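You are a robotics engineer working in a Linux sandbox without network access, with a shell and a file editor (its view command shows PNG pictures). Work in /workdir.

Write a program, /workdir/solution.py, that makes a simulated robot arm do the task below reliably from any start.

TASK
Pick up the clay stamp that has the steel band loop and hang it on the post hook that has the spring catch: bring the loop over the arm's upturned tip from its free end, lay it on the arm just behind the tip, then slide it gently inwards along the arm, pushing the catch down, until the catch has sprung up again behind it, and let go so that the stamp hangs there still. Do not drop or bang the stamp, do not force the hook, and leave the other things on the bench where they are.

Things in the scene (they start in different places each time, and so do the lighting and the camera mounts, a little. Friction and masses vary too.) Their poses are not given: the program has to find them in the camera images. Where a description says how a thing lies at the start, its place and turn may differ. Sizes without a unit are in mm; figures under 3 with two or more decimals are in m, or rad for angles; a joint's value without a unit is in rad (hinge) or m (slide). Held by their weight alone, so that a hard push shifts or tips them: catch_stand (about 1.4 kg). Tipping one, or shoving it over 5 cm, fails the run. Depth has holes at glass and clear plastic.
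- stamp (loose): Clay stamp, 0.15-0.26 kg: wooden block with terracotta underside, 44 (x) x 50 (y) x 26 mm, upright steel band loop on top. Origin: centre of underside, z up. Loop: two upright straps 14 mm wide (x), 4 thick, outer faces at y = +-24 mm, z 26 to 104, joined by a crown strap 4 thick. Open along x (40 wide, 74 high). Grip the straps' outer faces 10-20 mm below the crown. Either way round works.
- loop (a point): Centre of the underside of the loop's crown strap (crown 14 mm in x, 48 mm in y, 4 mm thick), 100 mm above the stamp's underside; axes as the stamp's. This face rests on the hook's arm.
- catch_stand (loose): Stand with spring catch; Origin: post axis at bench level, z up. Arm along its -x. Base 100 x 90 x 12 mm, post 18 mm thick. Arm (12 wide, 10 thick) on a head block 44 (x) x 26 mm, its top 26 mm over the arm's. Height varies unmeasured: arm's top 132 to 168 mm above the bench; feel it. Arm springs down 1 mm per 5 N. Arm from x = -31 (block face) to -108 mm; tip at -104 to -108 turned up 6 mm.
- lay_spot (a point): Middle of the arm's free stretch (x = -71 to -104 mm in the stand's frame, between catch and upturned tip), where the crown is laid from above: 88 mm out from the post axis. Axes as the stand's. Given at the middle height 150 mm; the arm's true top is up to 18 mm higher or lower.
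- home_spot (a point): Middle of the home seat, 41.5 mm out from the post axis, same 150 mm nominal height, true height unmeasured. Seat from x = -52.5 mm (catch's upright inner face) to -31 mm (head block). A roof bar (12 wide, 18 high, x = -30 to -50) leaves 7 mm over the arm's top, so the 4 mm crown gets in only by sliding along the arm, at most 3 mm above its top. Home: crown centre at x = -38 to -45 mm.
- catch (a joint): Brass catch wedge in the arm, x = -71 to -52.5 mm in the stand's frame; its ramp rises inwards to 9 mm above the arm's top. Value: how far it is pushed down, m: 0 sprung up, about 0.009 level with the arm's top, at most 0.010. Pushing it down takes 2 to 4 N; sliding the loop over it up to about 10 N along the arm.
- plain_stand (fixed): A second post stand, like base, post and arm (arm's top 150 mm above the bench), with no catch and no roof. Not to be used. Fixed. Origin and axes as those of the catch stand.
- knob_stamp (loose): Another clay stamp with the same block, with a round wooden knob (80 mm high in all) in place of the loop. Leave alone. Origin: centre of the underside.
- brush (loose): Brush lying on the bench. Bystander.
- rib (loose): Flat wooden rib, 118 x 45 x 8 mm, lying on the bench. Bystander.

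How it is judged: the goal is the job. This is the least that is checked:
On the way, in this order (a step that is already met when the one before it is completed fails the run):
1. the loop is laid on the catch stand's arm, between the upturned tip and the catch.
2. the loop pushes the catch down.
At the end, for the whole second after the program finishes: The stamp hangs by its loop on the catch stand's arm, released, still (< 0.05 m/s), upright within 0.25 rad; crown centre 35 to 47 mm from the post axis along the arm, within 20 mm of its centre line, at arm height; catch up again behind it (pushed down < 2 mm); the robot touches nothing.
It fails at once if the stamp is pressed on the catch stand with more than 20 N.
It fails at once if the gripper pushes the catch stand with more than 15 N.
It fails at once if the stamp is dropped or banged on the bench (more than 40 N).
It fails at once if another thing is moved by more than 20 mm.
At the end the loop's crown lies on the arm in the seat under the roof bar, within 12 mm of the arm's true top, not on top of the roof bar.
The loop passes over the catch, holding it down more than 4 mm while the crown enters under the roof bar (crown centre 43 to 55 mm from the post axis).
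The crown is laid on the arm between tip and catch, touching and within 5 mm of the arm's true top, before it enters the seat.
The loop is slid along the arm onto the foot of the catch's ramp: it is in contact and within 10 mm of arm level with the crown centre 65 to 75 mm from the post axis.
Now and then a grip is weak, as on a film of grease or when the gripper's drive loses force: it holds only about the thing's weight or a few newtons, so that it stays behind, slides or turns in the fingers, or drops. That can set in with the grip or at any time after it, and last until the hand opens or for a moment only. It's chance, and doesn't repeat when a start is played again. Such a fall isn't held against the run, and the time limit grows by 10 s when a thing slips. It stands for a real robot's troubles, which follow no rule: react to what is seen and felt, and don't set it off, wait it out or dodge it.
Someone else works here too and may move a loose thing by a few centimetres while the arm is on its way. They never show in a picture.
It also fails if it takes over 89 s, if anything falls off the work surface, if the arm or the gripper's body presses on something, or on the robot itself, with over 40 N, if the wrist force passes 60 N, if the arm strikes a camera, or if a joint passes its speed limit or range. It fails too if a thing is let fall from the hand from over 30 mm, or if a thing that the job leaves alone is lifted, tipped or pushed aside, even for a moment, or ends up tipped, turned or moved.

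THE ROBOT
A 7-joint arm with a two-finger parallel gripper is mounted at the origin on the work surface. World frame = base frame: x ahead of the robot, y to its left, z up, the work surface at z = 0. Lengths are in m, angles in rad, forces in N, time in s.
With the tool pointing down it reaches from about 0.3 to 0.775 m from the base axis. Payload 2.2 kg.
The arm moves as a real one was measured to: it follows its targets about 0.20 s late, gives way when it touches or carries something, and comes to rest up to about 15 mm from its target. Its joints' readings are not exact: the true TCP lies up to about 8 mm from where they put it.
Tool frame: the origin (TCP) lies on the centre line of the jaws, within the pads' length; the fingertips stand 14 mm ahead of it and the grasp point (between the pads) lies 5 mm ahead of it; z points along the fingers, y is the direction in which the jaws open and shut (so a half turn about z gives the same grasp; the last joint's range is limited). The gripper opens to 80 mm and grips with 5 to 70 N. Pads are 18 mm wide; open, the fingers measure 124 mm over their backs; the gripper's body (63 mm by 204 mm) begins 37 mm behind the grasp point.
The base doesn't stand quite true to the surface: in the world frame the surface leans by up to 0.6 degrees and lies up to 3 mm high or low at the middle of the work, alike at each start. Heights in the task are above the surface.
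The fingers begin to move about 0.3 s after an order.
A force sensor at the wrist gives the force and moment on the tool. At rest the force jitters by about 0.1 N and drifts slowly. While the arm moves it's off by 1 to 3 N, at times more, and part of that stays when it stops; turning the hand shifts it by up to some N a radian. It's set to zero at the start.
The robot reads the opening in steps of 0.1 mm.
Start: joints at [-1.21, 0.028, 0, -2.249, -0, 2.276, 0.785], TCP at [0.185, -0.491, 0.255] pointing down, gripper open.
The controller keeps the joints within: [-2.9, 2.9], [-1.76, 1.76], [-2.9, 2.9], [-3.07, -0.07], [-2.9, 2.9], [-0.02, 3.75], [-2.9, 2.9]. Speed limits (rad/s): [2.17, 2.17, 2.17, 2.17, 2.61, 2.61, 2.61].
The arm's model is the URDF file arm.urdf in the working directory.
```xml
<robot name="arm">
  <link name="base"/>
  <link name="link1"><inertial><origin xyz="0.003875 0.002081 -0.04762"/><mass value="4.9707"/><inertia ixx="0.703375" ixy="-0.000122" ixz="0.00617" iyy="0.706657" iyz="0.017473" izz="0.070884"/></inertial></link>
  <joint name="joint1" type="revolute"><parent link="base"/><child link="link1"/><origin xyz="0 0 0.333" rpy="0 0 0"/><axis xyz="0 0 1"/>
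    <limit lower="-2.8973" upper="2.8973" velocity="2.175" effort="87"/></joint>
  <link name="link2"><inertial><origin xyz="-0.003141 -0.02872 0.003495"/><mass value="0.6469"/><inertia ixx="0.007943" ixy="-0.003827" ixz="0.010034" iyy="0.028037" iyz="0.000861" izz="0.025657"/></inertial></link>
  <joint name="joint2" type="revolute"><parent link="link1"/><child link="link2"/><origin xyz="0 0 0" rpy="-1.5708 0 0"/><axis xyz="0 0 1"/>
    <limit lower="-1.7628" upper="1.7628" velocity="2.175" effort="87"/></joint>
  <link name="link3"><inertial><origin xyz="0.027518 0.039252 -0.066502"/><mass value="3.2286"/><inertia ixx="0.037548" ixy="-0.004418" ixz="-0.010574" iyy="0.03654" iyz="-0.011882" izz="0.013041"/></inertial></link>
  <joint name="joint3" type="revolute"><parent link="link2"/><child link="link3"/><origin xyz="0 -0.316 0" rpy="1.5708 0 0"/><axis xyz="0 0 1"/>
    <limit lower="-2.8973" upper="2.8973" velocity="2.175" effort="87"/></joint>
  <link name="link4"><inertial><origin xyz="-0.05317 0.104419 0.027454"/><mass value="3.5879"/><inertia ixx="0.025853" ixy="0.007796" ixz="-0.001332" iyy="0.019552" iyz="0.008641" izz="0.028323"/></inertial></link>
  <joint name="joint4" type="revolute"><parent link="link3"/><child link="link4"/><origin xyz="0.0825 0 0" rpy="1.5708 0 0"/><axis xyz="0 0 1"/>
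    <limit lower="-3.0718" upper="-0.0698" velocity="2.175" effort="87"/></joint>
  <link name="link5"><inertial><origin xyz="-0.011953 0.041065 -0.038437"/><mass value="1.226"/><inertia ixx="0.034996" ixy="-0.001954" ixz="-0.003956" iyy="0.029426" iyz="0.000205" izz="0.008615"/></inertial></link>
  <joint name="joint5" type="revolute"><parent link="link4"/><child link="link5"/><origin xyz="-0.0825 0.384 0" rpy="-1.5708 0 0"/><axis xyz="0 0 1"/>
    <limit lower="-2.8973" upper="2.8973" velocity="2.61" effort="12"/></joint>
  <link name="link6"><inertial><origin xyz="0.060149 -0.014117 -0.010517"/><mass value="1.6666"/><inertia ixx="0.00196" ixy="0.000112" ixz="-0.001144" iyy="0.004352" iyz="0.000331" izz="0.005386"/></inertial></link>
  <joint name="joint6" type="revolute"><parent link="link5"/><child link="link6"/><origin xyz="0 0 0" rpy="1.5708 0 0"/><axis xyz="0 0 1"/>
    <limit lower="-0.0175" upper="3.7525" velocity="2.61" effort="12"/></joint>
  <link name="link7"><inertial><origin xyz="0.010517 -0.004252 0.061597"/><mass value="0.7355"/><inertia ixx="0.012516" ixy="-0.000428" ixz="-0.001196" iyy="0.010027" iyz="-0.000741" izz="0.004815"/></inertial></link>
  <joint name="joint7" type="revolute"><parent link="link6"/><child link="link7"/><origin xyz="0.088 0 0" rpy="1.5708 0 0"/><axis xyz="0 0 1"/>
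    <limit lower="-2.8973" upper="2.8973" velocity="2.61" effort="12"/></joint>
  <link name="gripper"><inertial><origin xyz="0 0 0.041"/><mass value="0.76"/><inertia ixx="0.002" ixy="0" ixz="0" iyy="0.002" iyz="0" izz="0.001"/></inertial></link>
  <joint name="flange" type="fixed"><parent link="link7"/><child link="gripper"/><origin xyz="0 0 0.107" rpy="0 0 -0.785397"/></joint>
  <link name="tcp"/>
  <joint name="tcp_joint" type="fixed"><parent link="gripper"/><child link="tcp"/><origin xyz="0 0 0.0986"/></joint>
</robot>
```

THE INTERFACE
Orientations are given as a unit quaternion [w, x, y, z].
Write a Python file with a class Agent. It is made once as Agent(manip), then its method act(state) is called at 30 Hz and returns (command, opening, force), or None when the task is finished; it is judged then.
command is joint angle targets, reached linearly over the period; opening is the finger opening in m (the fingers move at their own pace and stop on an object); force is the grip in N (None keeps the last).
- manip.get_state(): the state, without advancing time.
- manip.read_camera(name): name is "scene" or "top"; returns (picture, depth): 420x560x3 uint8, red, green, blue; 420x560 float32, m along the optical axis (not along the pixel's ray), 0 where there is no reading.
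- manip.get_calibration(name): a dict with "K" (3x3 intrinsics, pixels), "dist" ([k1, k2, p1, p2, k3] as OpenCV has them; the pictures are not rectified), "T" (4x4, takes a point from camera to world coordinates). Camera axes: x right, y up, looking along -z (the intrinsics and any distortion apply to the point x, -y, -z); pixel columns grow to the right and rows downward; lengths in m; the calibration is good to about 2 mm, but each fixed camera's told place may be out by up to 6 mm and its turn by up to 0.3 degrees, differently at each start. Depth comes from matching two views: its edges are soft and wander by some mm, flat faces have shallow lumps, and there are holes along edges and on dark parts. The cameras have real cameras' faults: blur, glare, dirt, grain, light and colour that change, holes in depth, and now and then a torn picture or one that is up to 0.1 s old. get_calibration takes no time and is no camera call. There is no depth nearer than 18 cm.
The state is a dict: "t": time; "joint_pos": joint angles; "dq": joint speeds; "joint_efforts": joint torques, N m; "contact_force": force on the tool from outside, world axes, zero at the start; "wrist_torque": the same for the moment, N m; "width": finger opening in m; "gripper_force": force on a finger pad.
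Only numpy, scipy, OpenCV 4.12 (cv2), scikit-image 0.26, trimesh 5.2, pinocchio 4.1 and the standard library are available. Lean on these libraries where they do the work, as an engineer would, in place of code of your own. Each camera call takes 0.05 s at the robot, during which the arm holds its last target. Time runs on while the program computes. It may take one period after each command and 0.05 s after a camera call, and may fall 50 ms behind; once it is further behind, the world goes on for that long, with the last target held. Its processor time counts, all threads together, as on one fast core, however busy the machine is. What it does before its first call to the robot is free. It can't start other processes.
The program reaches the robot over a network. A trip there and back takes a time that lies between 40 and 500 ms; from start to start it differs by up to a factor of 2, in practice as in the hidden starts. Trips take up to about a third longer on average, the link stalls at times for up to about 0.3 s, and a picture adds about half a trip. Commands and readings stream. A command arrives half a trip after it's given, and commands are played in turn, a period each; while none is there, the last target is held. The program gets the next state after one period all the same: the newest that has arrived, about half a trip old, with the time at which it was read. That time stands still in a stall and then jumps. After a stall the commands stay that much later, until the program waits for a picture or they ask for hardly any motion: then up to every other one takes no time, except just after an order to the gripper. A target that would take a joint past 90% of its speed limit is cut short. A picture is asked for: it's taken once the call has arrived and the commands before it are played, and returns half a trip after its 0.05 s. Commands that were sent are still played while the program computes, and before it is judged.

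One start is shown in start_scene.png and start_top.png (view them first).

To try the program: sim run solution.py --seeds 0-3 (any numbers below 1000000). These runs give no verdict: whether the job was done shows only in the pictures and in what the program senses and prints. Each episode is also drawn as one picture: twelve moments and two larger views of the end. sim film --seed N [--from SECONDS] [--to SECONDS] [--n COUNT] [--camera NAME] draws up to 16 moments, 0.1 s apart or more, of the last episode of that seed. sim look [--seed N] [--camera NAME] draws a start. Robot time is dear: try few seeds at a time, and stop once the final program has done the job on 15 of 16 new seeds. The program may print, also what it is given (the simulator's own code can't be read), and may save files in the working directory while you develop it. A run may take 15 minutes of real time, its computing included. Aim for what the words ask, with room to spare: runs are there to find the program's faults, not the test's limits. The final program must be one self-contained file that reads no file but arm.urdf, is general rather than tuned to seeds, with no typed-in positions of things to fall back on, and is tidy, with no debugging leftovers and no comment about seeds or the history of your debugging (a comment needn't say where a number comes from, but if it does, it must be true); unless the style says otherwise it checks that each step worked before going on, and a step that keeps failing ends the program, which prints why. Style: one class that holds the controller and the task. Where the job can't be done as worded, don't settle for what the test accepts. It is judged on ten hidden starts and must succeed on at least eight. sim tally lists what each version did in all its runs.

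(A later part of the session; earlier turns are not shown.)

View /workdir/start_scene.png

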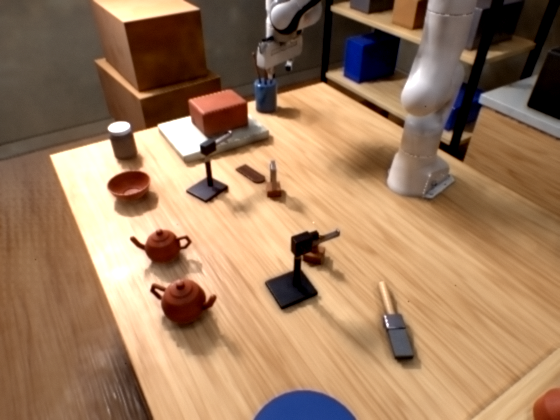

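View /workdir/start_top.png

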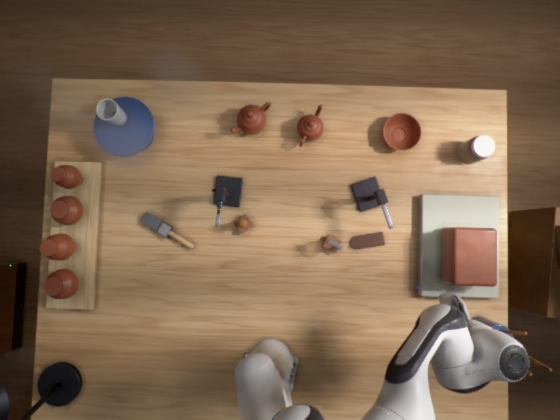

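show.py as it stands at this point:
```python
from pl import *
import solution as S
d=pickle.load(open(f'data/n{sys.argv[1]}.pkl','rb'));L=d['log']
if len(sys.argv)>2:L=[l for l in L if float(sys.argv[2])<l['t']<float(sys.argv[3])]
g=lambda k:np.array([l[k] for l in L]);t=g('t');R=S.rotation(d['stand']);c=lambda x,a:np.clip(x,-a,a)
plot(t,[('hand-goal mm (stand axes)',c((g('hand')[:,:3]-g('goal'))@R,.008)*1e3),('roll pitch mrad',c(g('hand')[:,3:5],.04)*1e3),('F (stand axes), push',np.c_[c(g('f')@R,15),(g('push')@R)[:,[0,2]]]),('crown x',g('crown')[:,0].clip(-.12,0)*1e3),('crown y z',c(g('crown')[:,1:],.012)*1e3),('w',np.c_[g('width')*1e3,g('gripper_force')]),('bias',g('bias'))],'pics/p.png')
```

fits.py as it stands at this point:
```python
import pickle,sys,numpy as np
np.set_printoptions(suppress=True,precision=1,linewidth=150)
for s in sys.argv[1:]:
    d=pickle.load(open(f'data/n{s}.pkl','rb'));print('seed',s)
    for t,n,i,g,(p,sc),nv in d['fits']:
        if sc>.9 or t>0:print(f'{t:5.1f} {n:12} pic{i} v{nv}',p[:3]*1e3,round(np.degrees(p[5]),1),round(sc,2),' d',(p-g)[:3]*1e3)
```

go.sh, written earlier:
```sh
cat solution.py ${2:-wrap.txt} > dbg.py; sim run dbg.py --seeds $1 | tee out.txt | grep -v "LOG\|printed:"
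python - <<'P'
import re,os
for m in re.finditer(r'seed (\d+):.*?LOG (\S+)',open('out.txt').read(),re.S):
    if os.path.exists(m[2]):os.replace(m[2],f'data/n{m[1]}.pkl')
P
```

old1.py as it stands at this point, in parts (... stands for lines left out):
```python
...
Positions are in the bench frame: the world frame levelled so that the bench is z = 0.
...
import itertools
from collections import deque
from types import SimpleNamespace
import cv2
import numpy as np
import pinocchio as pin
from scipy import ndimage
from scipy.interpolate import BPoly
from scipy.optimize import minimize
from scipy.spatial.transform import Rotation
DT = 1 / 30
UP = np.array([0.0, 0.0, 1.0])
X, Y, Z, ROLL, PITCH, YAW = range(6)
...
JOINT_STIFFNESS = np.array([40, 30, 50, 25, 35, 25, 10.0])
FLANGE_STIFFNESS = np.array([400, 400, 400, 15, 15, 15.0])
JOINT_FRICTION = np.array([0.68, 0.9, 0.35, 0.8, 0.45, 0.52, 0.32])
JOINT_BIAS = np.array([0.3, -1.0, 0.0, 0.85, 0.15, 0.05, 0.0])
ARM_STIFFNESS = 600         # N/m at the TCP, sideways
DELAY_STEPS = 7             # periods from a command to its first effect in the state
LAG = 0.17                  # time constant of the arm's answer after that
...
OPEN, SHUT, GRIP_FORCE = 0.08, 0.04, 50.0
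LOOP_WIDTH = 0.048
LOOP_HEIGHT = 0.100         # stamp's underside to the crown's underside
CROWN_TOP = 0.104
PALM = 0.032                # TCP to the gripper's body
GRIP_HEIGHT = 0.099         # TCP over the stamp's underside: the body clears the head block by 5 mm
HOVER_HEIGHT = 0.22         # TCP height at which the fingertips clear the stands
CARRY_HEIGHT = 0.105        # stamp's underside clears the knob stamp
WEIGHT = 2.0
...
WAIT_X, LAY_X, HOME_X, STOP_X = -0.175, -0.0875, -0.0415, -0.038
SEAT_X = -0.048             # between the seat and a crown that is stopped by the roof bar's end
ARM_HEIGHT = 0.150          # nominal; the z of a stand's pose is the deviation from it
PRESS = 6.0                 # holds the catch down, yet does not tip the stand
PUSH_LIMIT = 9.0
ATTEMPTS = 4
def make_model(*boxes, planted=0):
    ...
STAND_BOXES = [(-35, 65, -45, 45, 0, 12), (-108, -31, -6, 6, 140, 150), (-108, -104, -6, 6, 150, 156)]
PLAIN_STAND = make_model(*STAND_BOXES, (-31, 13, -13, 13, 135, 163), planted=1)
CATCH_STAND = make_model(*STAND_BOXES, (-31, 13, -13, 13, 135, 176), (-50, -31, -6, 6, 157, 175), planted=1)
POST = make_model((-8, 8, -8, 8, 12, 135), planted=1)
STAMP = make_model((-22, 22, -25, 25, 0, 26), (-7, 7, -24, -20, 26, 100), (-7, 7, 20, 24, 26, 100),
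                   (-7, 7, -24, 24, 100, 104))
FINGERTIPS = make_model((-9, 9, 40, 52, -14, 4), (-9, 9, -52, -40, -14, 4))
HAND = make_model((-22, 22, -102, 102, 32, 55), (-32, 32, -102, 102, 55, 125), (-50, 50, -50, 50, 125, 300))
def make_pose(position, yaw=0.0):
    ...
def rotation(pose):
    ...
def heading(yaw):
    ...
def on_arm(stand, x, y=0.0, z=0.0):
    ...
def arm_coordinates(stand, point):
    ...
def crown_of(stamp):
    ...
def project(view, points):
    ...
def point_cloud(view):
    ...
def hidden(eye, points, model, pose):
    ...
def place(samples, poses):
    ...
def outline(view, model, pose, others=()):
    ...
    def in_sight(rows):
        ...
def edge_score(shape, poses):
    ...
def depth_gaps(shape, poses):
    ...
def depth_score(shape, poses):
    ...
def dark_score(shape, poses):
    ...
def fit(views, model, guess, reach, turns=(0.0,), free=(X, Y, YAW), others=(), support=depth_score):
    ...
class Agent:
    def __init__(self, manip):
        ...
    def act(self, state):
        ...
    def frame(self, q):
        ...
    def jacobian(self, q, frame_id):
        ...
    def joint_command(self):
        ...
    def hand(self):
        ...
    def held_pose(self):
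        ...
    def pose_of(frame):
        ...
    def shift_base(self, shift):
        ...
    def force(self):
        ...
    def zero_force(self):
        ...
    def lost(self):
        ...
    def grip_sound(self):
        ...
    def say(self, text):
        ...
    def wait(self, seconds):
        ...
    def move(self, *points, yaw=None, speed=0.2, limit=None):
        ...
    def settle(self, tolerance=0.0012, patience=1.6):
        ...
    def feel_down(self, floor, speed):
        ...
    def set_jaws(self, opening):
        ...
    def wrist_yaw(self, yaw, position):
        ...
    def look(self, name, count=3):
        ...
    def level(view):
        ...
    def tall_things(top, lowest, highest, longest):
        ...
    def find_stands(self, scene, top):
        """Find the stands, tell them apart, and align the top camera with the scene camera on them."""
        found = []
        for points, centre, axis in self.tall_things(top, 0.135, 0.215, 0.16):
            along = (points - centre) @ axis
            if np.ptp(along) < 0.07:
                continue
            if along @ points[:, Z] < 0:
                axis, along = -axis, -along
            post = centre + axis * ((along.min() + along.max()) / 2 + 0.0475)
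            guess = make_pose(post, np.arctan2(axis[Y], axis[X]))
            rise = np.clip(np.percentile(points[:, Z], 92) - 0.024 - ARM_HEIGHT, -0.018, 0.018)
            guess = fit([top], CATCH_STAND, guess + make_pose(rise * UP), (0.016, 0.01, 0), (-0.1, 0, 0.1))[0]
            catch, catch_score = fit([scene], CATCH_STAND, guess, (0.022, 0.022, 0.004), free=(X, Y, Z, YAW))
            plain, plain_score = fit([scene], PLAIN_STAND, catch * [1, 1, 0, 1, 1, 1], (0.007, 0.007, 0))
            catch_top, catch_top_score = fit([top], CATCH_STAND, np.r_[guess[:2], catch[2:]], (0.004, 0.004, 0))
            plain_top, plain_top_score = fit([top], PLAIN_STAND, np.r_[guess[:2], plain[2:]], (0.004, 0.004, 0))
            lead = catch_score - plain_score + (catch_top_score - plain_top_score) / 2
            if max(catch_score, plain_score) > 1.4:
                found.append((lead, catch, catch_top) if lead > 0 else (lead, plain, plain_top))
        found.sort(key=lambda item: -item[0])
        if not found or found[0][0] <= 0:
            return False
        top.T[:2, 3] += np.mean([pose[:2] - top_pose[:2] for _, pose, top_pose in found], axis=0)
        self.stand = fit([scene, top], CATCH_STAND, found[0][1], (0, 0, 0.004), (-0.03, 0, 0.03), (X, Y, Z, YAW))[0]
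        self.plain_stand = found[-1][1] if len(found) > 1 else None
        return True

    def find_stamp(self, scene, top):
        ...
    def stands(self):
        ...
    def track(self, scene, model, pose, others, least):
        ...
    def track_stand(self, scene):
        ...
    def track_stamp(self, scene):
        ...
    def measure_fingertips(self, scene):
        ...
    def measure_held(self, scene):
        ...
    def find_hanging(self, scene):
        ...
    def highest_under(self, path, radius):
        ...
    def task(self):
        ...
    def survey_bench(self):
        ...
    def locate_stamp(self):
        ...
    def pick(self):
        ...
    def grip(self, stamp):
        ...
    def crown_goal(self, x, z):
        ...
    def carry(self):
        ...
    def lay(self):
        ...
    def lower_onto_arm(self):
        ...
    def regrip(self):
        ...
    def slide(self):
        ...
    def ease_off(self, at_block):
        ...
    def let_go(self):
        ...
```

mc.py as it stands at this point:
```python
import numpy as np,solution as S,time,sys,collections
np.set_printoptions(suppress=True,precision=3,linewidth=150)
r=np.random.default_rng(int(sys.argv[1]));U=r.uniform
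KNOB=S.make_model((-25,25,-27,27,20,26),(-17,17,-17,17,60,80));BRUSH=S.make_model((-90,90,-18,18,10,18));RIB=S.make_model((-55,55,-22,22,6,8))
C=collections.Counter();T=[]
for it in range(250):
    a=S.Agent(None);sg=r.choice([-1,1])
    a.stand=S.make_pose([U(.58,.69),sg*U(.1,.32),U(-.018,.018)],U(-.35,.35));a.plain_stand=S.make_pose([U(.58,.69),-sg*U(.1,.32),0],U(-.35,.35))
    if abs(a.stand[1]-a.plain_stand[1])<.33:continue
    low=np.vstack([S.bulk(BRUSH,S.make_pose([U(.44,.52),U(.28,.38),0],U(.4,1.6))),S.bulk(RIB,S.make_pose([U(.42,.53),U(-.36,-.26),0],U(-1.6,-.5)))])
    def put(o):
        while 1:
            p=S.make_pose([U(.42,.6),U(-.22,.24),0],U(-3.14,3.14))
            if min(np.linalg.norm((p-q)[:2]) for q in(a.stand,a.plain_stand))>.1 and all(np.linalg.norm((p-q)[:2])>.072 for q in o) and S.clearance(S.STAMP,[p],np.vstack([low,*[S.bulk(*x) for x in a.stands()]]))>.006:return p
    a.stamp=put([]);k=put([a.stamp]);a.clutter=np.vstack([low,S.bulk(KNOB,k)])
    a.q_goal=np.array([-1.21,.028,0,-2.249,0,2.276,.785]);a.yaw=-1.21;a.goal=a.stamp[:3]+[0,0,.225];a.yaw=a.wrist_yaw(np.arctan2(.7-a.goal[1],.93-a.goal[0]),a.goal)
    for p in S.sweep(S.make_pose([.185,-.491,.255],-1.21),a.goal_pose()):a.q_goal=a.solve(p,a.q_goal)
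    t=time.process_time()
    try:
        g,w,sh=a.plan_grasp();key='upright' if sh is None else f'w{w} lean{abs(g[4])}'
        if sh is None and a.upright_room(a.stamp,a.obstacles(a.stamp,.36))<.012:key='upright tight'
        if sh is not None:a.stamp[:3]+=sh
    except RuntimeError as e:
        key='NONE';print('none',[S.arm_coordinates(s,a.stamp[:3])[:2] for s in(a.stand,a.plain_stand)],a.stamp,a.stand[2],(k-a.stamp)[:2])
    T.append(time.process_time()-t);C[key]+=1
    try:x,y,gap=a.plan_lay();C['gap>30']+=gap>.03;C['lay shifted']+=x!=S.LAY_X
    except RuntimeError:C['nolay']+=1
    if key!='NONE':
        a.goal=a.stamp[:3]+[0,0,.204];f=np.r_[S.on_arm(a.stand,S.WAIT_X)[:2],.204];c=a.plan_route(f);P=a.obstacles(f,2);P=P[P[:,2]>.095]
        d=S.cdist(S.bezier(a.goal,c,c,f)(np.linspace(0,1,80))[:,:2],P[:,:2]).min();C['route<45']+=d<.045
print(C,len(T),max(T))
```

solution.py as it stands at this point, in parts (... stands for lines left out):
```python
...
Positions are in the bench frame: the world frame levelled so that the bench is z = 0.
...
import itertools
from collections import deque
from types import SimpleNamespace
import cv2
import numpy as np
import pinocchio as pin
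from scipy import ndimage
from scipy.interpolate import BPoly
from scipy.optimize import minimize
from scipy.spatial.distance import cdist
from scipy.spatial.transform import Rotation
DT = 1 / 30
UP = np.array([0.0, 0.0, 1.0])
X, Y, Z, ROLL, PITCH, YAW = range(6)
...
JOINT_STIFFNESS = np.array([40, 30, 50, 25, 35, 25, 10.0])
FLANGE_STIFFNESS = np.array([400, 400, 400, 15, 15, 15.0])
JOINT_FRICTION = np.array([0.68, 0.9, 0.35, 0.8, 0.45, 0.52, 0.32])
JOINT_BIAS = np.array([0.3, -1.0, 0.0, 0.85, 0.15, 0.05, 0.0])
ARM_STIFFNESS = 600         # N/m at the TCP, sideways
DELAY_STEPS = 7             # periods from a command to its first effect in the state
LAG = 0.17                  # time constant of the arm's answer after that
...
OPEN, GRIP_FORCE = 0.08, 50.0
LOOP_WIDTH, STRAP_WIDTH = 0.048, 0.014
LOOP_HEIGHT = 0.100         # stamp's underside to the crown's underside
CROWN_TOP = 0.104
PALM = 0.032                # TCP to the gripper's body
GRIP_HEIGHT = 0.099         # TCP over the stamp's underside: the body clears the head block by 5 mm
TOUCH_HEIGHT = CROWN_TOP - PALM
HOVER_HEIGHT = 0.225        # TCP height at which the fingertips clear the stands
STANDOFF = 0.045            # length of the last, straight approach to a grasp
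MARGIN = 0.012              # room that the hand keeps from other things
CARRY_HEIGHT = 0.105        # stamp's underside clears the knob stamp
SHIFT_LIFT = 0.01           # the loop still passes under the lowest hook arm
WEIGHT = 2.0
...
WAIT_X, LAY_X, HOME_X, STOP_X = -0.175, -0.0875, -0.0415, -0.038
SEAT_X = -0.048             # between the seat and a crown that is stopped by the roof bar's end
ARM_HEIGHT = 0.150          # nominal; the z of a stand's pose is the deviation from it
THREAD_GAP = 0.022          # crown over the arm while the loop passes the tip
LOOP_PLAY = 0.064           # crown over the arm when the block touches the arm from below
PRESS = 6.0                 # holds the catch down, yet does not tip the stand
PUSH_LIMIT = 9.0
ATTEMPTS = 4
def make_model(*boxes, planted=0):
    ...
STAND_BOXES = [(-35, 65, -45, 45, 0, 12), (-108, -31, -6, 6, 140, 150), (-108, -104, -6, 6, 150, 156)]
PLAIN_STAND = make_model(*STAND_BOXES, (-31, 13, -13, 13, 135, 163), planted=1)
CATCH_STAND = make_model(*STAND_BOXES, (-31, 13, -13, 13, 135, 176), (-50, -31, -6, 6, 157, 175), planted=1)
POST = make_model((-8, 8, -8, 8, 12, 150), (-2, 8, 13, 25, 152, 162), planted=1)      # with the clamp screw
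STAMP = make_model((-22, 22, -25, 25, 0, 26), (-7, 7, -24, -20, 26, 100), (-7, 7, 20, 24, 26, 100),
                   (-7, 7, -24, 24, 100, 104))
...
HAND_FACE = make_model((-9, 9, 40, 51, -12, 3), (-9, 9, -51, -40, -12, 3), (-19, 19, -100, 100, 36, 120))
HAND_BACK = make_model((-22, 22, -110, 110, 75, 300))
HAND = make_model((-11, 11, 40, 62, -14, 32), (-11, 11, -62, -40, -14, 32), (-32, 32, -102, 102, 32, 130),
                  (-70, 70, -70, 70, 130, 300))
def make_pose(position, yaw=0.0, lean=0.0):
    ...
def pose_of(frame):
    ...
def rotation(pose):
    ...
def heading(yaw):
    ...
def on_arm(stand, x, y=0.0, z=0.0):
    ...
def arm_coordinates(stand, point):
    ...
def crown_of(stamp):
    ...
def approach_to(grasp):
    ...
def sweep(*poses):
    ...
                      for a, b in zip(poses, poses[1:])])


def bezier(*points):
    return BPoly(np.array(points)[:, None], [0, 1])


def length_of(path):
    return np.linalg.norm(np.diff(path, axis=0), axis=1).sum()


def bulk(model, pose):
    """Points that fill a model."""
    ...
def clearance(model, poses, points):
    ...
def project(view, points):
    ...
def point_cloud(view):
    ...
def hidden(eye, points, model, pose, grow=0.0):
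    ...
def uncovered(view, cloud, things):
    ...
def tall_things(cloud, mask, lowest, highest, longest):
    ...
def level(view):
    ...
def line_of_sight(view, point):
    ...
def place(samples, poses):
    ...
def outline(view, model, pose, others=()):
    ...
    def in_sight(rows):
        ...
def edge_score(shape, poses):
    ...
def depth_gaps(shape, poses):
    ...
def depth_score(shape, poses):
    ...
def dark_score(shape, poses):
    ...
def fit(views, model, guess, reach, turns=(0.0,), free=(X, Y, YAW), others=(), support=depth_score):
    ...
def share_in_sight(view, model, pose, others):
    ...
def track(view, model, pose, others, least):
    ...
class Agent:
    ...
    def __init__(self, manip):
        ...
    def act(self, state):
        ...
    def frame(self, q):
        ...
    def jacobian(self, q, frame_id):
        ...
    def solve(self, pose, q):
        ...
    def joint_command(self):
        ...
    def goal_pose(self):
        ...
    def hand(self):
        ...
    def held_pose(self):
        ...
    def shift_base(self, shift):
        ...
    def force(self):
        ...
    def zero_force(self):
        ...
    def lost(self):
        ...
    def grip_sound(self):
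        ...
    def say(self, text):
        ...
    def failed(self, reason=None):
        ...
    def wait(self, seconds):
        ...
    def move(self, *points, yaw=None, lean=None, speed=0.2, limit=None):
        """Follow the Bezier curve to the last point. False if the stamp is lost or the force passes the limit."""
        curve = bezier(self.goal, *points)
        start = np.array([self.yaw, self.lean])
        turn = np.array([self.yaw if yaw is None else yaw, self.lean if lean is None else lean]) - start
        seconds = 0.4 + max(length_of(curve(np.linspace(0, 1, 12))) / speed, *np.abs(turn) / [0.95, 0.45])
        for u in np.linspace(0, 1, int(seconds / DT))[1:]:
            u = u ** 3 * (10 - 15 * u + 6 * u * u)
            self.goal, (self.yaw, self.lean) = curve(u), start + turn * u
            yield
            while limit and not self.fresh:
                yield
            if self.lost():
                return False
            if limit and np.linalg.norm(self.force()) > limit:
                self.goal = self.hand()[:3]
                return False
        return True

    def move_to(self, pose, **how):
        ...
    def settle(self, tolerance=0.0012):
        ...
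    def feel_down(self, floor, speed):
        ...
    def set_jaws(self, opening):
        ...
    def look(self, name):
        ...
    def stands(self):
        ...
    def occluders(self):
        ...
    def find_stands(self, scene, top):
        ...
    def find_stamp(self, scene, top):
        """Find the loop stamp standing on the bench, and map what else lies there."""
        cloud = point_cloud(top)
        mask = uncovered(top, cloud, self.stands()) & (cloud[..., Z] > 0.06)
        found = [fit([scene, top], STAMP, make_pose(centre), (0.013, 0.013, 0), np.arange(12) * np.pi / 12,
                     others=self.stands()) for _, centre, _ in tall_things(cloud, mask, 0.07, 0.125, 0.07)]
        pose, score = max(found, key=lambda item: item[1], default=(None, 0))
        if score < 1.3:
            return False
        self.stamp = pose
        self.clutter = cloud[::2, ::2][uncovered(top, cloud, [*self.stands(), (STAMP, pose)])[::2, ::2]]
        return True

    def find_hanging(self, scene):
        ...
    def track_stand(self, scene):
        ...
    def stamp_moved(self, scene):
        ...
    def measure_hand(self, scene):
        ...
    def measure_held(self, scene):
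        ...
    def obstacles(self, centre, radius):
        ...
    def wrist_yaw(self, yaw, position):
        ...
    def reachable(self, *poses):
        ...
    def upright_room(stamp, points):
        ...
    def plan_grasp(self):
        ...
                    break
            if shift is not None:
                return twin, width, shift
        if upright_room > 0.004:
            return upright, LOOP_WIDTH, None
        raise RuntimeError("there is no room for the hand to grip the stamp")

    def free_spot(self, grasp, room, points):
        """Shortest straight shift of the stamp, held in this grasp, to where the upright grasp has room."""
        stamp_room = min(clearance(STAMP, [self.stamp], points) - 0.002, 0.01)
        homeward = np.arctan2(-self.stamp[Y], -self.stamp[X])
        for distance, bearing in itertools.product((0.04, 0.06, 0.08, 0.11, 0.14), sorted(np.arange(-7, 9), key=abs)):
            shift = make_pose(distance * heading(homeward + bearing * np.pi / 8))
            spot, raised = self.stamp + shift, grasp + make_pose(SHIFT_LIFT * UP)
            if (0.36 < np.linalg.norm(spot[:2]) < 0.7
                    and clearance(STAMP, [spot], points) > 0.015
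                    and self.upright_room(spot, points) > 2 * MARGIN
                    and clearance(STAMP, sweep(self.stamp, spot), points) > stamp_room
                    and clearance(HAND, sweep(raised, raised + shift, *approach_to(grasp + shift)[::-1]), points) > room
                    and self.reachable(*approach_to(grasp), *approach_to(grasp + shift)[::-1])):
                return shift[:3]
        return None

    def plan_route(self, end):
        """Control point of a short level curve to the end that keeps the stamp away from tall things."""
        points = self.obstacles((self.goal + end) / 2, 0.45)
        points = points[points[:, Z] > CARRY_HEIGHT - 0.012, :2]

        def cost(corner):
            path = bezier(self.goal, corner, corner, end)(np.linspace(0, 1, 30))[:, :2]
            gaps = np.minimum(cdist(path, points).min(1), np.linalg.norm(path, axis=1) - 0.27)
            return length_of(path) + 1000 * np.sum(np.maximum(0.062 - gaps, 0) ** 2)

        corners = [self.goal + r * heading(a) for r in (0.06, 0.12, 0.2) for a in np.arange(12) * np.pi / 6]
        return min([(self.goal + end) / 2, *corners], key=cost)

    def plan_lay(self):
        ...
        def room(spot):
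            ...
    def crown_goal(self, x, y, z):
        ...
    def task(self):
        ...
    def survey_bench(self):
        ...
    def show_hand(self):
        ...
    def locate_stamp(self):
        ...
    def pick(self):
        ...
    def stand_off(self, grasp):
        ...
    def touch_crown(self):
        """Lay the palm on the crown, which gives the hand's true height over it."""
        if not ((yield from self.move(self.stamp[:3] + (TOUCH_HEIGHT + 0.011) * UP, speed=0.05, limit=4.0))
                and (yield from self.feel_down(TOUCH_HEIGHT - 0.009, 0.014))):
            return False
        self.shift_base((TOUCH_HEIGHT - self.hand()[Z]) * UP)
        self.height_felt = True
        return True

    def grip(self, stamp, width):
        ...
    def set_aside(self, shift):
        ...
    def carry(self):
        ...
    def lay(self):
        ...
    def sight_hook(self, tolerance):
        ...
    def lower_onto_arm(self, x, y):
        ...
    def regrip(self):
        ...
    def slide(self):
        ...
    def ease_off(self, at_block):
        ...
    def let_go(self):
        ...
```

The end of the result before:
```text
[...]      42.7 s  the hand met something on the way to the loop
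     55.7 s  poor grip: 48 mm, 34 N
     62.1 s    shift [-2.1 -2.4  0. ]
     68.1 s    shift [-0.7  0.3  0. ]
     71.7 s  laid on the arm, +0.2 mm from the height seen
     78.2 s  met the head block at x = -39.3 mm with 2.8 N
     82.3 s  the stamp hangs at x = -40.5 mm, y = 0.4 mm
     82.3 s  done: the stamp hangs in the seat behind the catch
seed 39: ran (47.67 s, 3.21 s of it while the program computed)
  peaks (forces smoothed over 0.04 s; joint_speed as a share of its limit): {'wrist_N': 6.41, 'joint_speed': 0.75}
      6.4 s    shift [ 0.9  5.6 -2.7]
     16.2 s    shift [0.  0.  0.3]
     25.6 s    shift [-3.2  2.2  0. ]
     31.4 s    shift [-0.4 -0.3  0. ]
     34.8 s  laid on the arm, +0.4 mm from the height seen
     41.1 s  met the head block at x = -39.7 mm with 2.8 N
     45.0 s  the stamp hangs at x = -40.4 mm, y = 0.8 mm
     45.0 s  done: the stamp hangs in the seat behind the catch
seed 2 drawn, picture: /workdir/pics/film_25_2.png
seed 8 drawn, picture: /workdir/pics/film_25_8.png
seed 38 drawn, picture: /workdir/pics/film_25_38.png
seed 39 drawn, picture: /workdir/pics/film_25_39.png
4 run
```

```bash
cd /workdir; python show.py 8 18 58; mv pics/p.png pics/p2.png; python show.py 2 40 56;  python fits.py 38 | tail -22; sim film --seed 2 --from 46.5 --to 50 --n 8 --camera scene
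```

View /workdir/pics/film_25_38.png

View /workdir/pics/p2.png

```text
 41.1 PLAIN_STAND  pic10 v1 [  46.9 -745.9    0. ] -135.5 0.5  d [-1.6 -4.3  0. ]
 41.1 CATCH_STAND  pic10 v1 [  57.6 -737.2   -0.6] -131.0 1.11  d [  6.7 -10.4   0. ]
 41.1 PLAIN_STAND  pic10 v1 [  58.8 -735.7    0. ] -131.3 1.08  d [ 7.9 -9.   0. ]
 41.1 STAMP        pic10 v2 [440.1  15.    0. ] 103.1 1.24  d [-2.2 -4.4  0. ]
 41.1 STAMP        pic10 v2 [429.9 -87.    0. ] 158.1 0.8  d [5.5 5.2 0. ]
 41.1 CATCH_STAND  pic12 v1 [ 623.2 -341.8  -10.6] 1.1 1.82  d [-1.9  1.4  0. ]
 41.1 CATCH_STAND  pic12 v1 [ 624.9 -343.5  -10.3] 0.1 1.77  d [ 1.7 -1.7  0.3]
 41.1 PLAIN_STAND  pic12 v1 [ 624.5 -344.     0. ] -0.1 1.93  d [-0.4 -0.5  0. ]
 41.1 CATCH_STAND  pic12 v1 [ 623.2 -341.8  -10.3] 1.1 1.82  d [-0.   0.1  0. ]
 41.1 PLAIN_STAND  pic12 v1 [ 623.4 -341.7    0. ] 0.0 1.92  d [0.2 0.1 0. ]
 41.1 CATCH_STAND  pic12 v1 [600.8 130.6   1.9] 5.4 1.63  d [-5.3  0.6  0. ]
 41.1 CATCH_STAND  pic12 v1 [598.6 131.4  -1.4] 5.9 1.75  d [-2.2  0.8 -3.3]
 41.1 PLAIN_STAND  pic12 v1 [599.  131.5   0. ] 6.7 1.6  d [0.4 0.2 0. ]
 41.1 CATCH_STAND  pic12 v1 [600.8 130.4  -1.4] 5.5 1.63  d [-0.  -0.3  0. ]
 41.1 PLAIN_STAND  pic12 v1 [600.7 130.7   0. ] 5.5 1.64  d [-0.2  0.1  0. ]
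 41.1 CATCH_STAND  pic12 v1 [337.6 671.  -18. ] 180.6 0.67  d [21.8 -1.5  0. ]
 41.1 CATCH_STAND  pic12 v1 [336.6 651.6 -25.1] 179.4 0.23  d [ -0.9 -19.4  -7.1]
 41.1 PLAIN_STAND  pic12 v1 [335.  644.1   0. ] 176.5 0.3  d [-1.7 -7.5  0. ]
 41.1 CATCH_STAND  pic12 v1 [336.6 671.2 -25.1] 182.8 0.66  d [-0.9  0.2  0. ]
 41.1 PLAIN_STAND  pic12 v1 [346.1 671.8   0. ] 173.7 0.66  d [8.6 0.8 0. ]
 41.1 STAMP        pic12 v2 [439.8  14.8   0. ] 103.3 1.27  d [-1.2 -4.1  0. ]
 41.1 STAMP        pic12 v2 [426.6 -93.5   0. ] 165.9 0.88  d [ 1.8 -2.4  0. ]
picture: /workdir/pics/part_2_2.png
/workdir/pl.py:13: RuntimeWarning: invalid value encountered in cast
  cv2.polylines(im,[(np.c_[X(t),Z(np.nan_to_num(y))]*16).astype(np.int32)],False,c,1,cv2.LINE_AA,4)
/workdir/pl.py:13: RuntimeWarning: invalid value encountered in cast
  cv2.polylines(im,[(np.c_[X(t),Z(np.nan_to_num(y))]*16).astype(np.int32)],False,c,1,cv2.LINE_AA,4)
```

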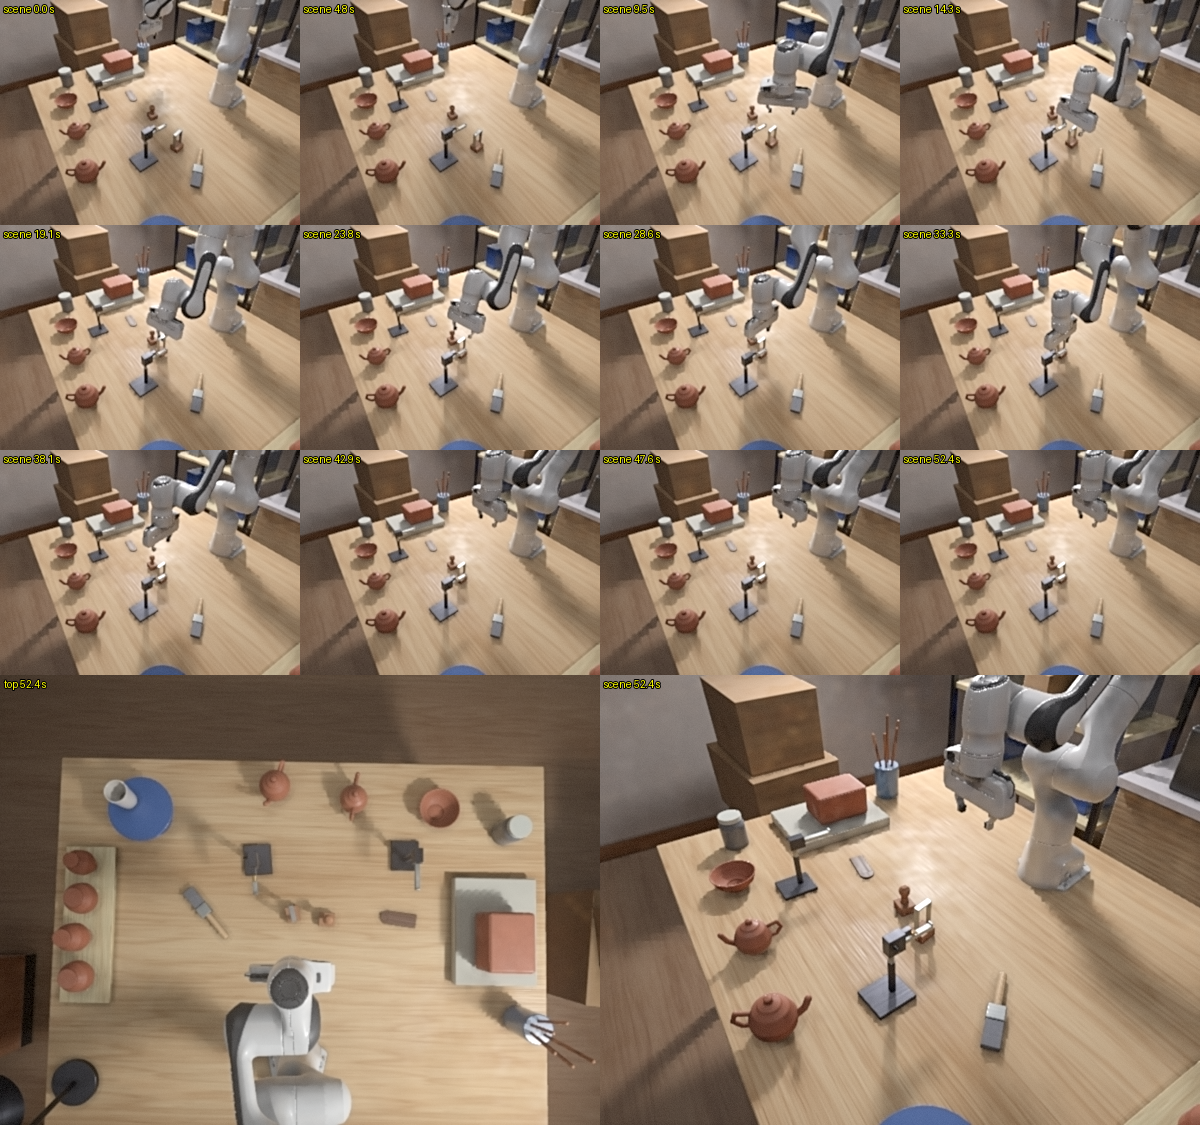

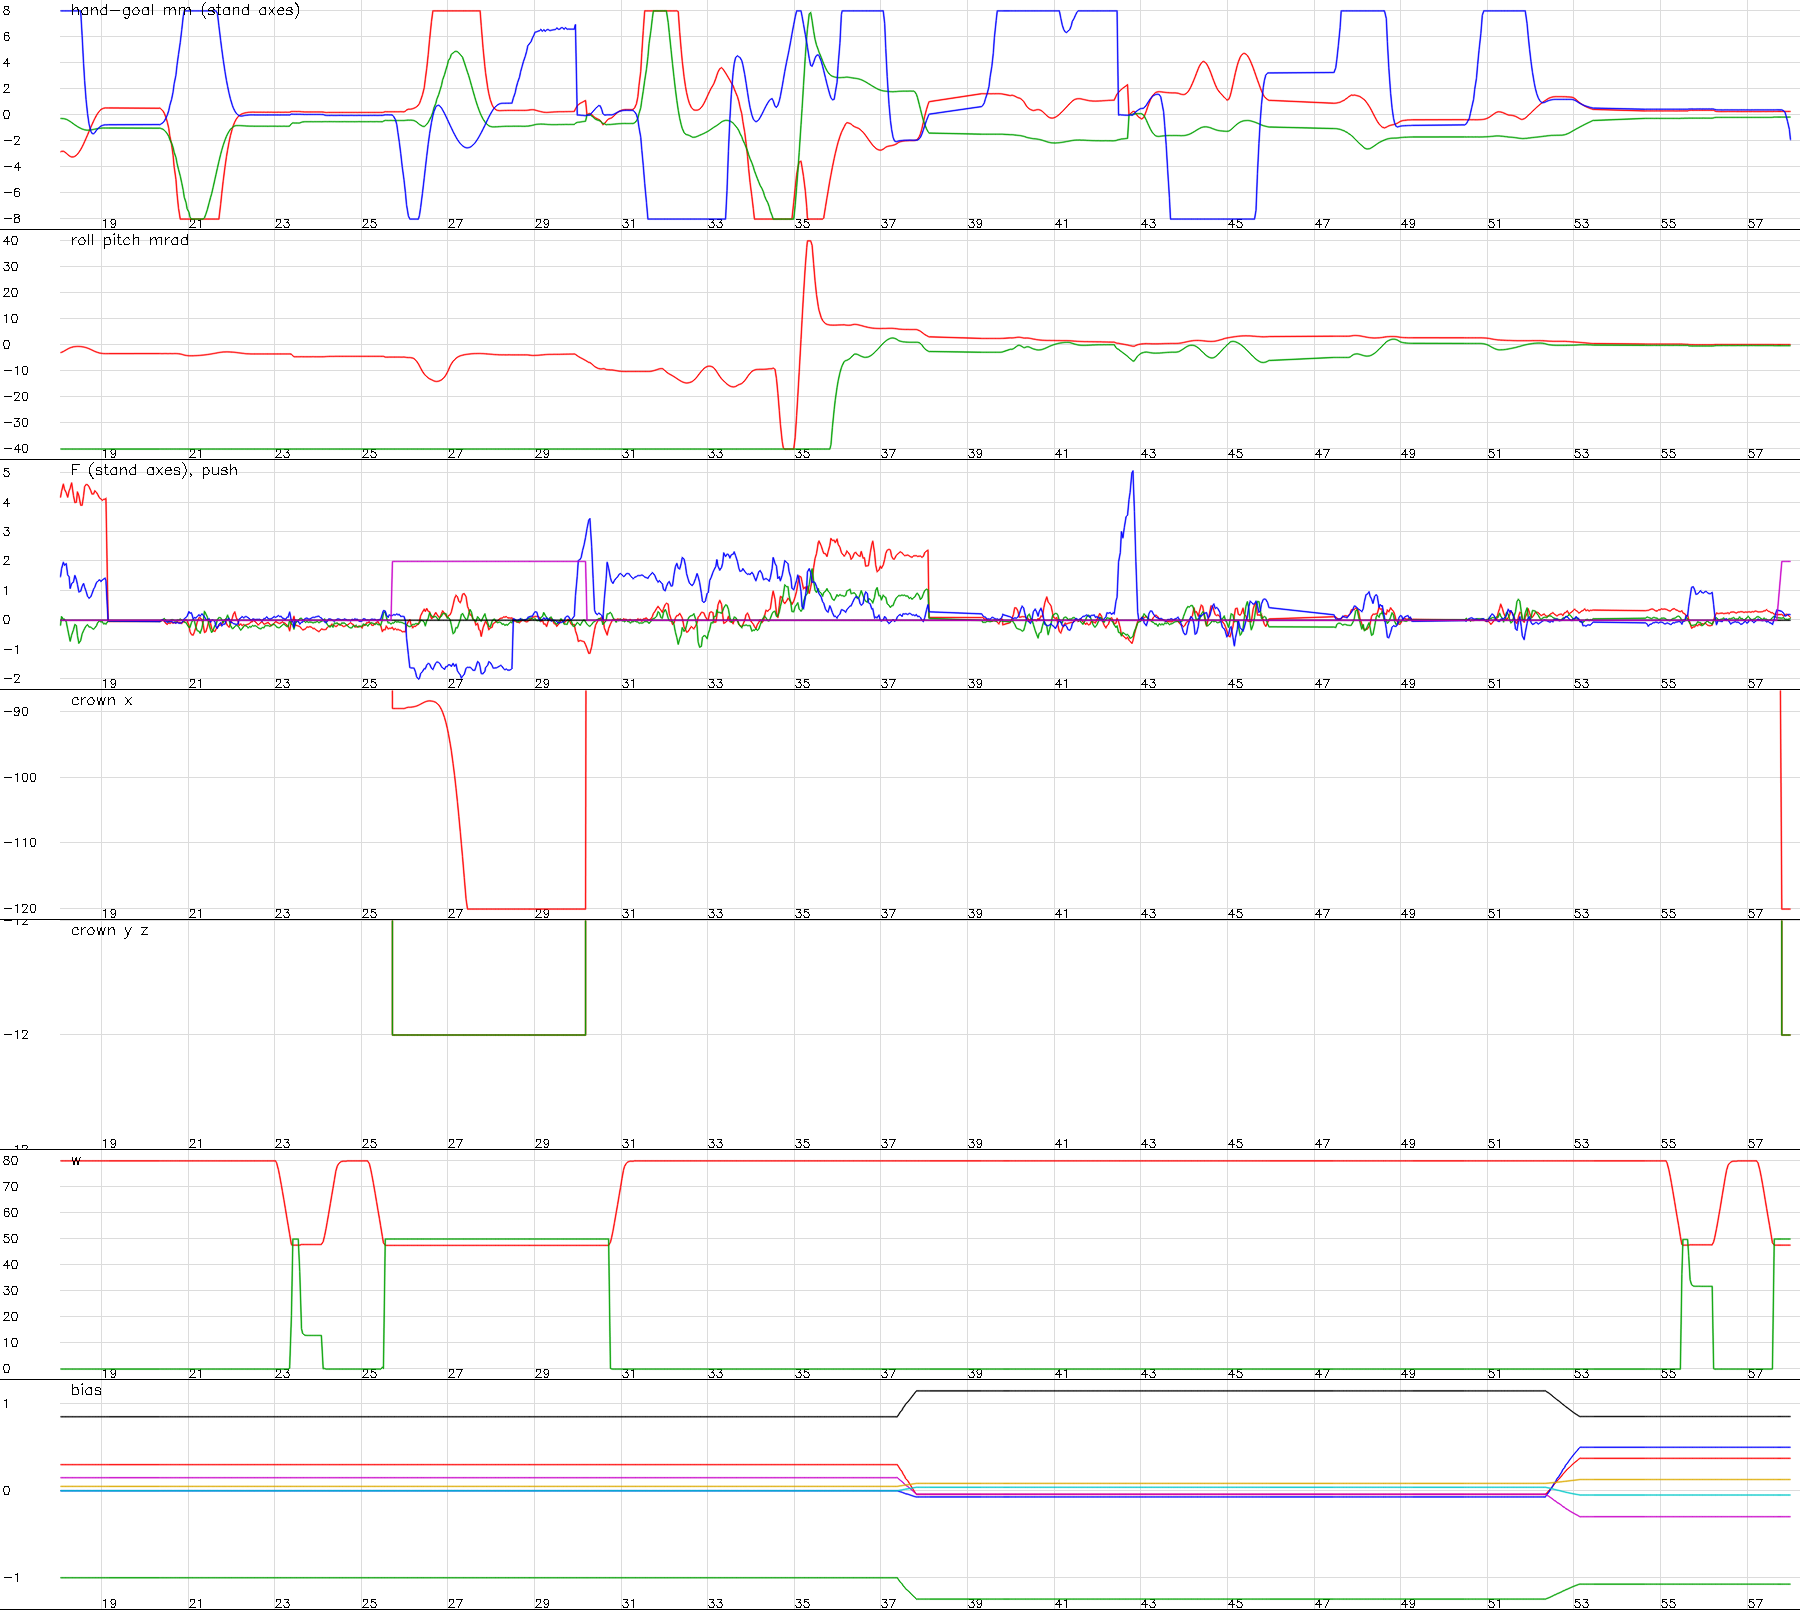

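```bash
cd /workdir; python - <<'E'
s=open('solution.py').read()
def rep(a,b):
    global s
    assert s.count(a)==1,(s.count(a),a);s=s.replace(a,b)
def cut(a,b,new):
    global s
    i=s.index(a);j=s.index(b,i);s=s[:i]+new+s[j:]
rep("""        self.height_felt = True
        return True
""","""        self.height_felt = True
        yield from self.move(self.goal + 0.012 * UP, speed=0.06)
        return True
""")
cut("        found = [fit([scene, top], STAMP","        self.clutter = cloud",'''        found = []
        for points, centre, _ in tall_things(cloud, mask, 0.07, 0.125, 0.07):
            pose, score = fit([scene, top], STAMP, make_pose(centre), (0.013, 0.013, 0), np.arange(12) * np.pi / 12,
                              others=self.stands())
            taller_than_knob = np.percentile(points[:, Z], 80) > 0.087
            found.append((pose, score + 0.35 * taller_than_knob))
        pose, score = max(found, key=lambda item: item[1], default=(None, 0))
        if score < 1.35:
            return False
        self.stamp = pose
''')
cut("    def free_spot(","    def plan_route",'''    def free_spot(self, grasp, room, points):
        """A short straight shift of the stamp, held in this grasp, to where the upright grasp has room."""
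        stamp_room = min(clearance(STAMP, [self.stamp], points) - 0.002, 0.01)
        eye, body, stands = self.cameras["scene"].T[:3, 3], bulk(STAMP, self.stamp)[::3], self.stands()

        def cost(shift):
            """Short, towards the robot, and in the scene camera's sight."""
            out_of_sight = np.any([hidden(eye, body + shift[:3], *part, grow=0.005) for part in stands], axis=0).mean()
            return np.linalg.norm(shift) + 0.2 * shift[:2] @ self.stamp[:2] + 0.3 * out_of_sight

        shifts = [make_pose(r * heading(a)) for r in (0.04, 0.06, 0.08, 0.11, 0.14) for a in np.arange(16) * np.pi / 8]
        for shift in sorted(shifts, key=cost):
            spot, raised = self.stamp + shift, grasp + make_pose(SHIFT_LIFT * UP)
            if (0.36 < np.linalg.norm(spot[:2]) < 0.7
                    and clearance(STAMP, [spot], points) > 0.015
                    and self.upright_room(spot, points) > 1.7 * MARGIN
                    and clearance(STAMP, sweep(self.stamp, spot), points) > stamp_room
                    and clearance(HAND, sweep(raised, raised + shift, *approach_to(grasp + shift)[::-1]), points) > room
                    and self.reachable(*approach_to(grasp), *approach_to(grasp + shift)[::-1])):
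                return shift[:3]
        return None

''')
cut("        seconds = 0.4 + max(length_of","            yield\n            while limit",'''        shares = np.linspace(0, 1, 25)
        joints = [self.q_goal]
        for u in ease(shares[1:]):
            joints.append(self.solve(make_pose(curve(u), *start + turn * u), joints[-1]))
        seconds = max(0.4 + max(length_of(curve(shares)) / speed, np.abs(turn).max() / 1.1),
                      (np.abs(np.diff(joints, axis=0)) / shares[1] / (0.65 * self.model.velocityLimit)).max())
        for u in ease(np.linspace(0, 1, int(seconds / DT))[1:]):
            self.goal, (self.yaw, self.lean) = curve(u), start + turn * u
''')
rep('''def length_of(path):''','''def ease(u):
    """Minimum-jerk progress."""
    return u ** 3 * (10 - 15 * u + 6 * u * u)


def length_of(path):''')
open('solution.py','w').write(s)
w=open('wrap.txt').read()
open('wrap_drop.txt','w').write(w+'''
_B2=Agent
class Agent(_B2):
    """test harness only: makes the fingers lose the stamp once, in mid-air"""
    n=0;when=None
    def carry(s):
        if s.when is None:s.when=s.state['t']+np.random.default_rng().uniform(.6,7.5);s.say(f'INJECT at {s.when:.1f}')
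        return (yield from super().carry())
    def act(s,st):
        r=super().act(st)
        if r is not None and s.when is not None and st['t']>s.when and s.n<8:
            s.n+=1;return r[0],.0485,r[2]
        return r
''')
E
sed -i "s/a=S.Agent(None);/a=S.Agent(None);T_=np.eye(4);T_[:3,3]=.93,.7,.82;a.cameras={'scene':S.SimpleNamespace(T=T_)};/" mc.py; OMP_NUM_THREADS=1 python mc.py 1 | tail -1; bash go.sh 11,13,20,28 wrap_drop.txt
```

```text
Counter({'upright': 141, 'w0.014 lean0.0': 32, 'gap>30': np.int64(12), 'w0.048 lean0.3': 4, 'w0.048 lean0.55': 4, 'w0.048 lean0.8': 4, 'w0.048 lean1.0': 4, 'w0.014 lean0.3': 3, 'w0.014 lean0.8': 2, 'w0.014 lean1.0': 2, 'w0.014 lean0.55': 2, 'lay shifted': 1, 'NONE': 1, 'nolay': 1, 'route<45': np.int64(0)}) 199 0.3502535499999997
seed 11: ran (82.43 s, 4.53 s of it while the program computed)
  peaks (forces smoothed over 0.04 s; joint_speed as a share of its limit): {'wrist_N': 5.73, 'joint_speed': 0.65}
      6.1 s    shift [-3.7 -0.1 -3.8]
     13.9 s    shift [0.  0.  0.8]
     19.6 s  INJECT at 26.8
     23.9 s    shift [-4.  -1.8  0. ]
     27.6 s  the stamp slid out of the fingers
     41.6 s  no room to grip upright: moving the stamp 80 mm
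     60.1 s    shift [-1.1  0.6  0. ]
     66.1 s    shift [0.1 1.3 0. ]
     69.4 s  laid on the arm, +0.5 mm from the height seen
     75.8 s  met the head block at x = -38.6 mm with 2.1 N
     79.8 s  the stamp hangs at x = -40.1 mm, y = 0.2 mm
     79.8 s  done: the stamp hangs in the seat behind the catch
seed 13: ran (42.54 s, 5.97 s of it while the program computed)
  peaks (forces smoothed over 0.04 s; joint_speed as a share of its limit): {'wrist_N': 3.87, 'joint_speed': 0.66}; upsets: ['stamp was moved 32 mm at 5.7 s']
      7.3 s    shift [-9.7  2.6 -0.4]
      7.3 s  the stamp has been moved
     14.2 s    shift [-0.  -0.  -0.7]
     19.8 s  INJECT at 26.4
     23.6 s    shift [1.  1.3 0. ]
     27.2 s  the stamp slid out of the fingers
     33.8 s  giving up: the loop stamp is not to be seen upright on the bench
seed 20: ran (42.56 s, 6.23 s of it while the program computed)
  peaks (forces smoothed over 0.04 s; joint_speed as a share of its limit): {'wrist_N': 6.19, 'joint_speed': 0.65}; upsets: ['stamp was moved 26 mm at 6.7 s']
      8.2 s    shift [-4.4  2.9 -4.5]
      8.2 s  the stamp has been moved
     16.1 s    shift [0. 0. 1.]
     22.1 s  INJECT at 22.9
     23.8 s  the stamp slid out of the fingers
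     31.2 s  giving up: the loop stamp is not to be seen upright on the bench
seed 28: ran (69.44 s, 3.48 s of it while the program computed)
  peaks (forces smoothed over 0.04 s; joint_speed as a share of its limit): {'wrist_N': 5.96, 'joint_speed': 0.66}
      8.6 s    shift [-10.2   7.9   0.5]
     16.6 s    shift [-0. -0. -1.]
     23.3 s  INJECT at 30.0
     26.4 s    shift [-0.9  0.5  0. ]
     31.2 s  the stamp slid out of the fingers
     34.0 s  the stamp hangs at x = -85.7 mm, y = 0.5 mm
     40.9 s  poor grip: 48 mm, 21 N
     44.0 s  the grip gave way on the arm
     47.5 s  the stamp hangs at x = -86.8 mm, y = 0.3 mm
     54.0 s  poor grip: 48 mm, 21 N
     62.7 s  met the head block at x = -38.2 mm with 2.7 N
     66.6 s  the stamp hangs at x = -39.8 mm, y = 1.2 mm
     66.6 s  done: the stamp hangs in the seat behind the catch
seed 11 drawn, picture: /workdir/pics/film_29_11.png
seed 13 drawn, picture: /workdir/pics/film_29_13.png
seed 20 drawn, picture: /workdir/pics/film_29_20.png
seed 28 drawn, picture: /workdir/pics/film_29_28.png
4 run
```

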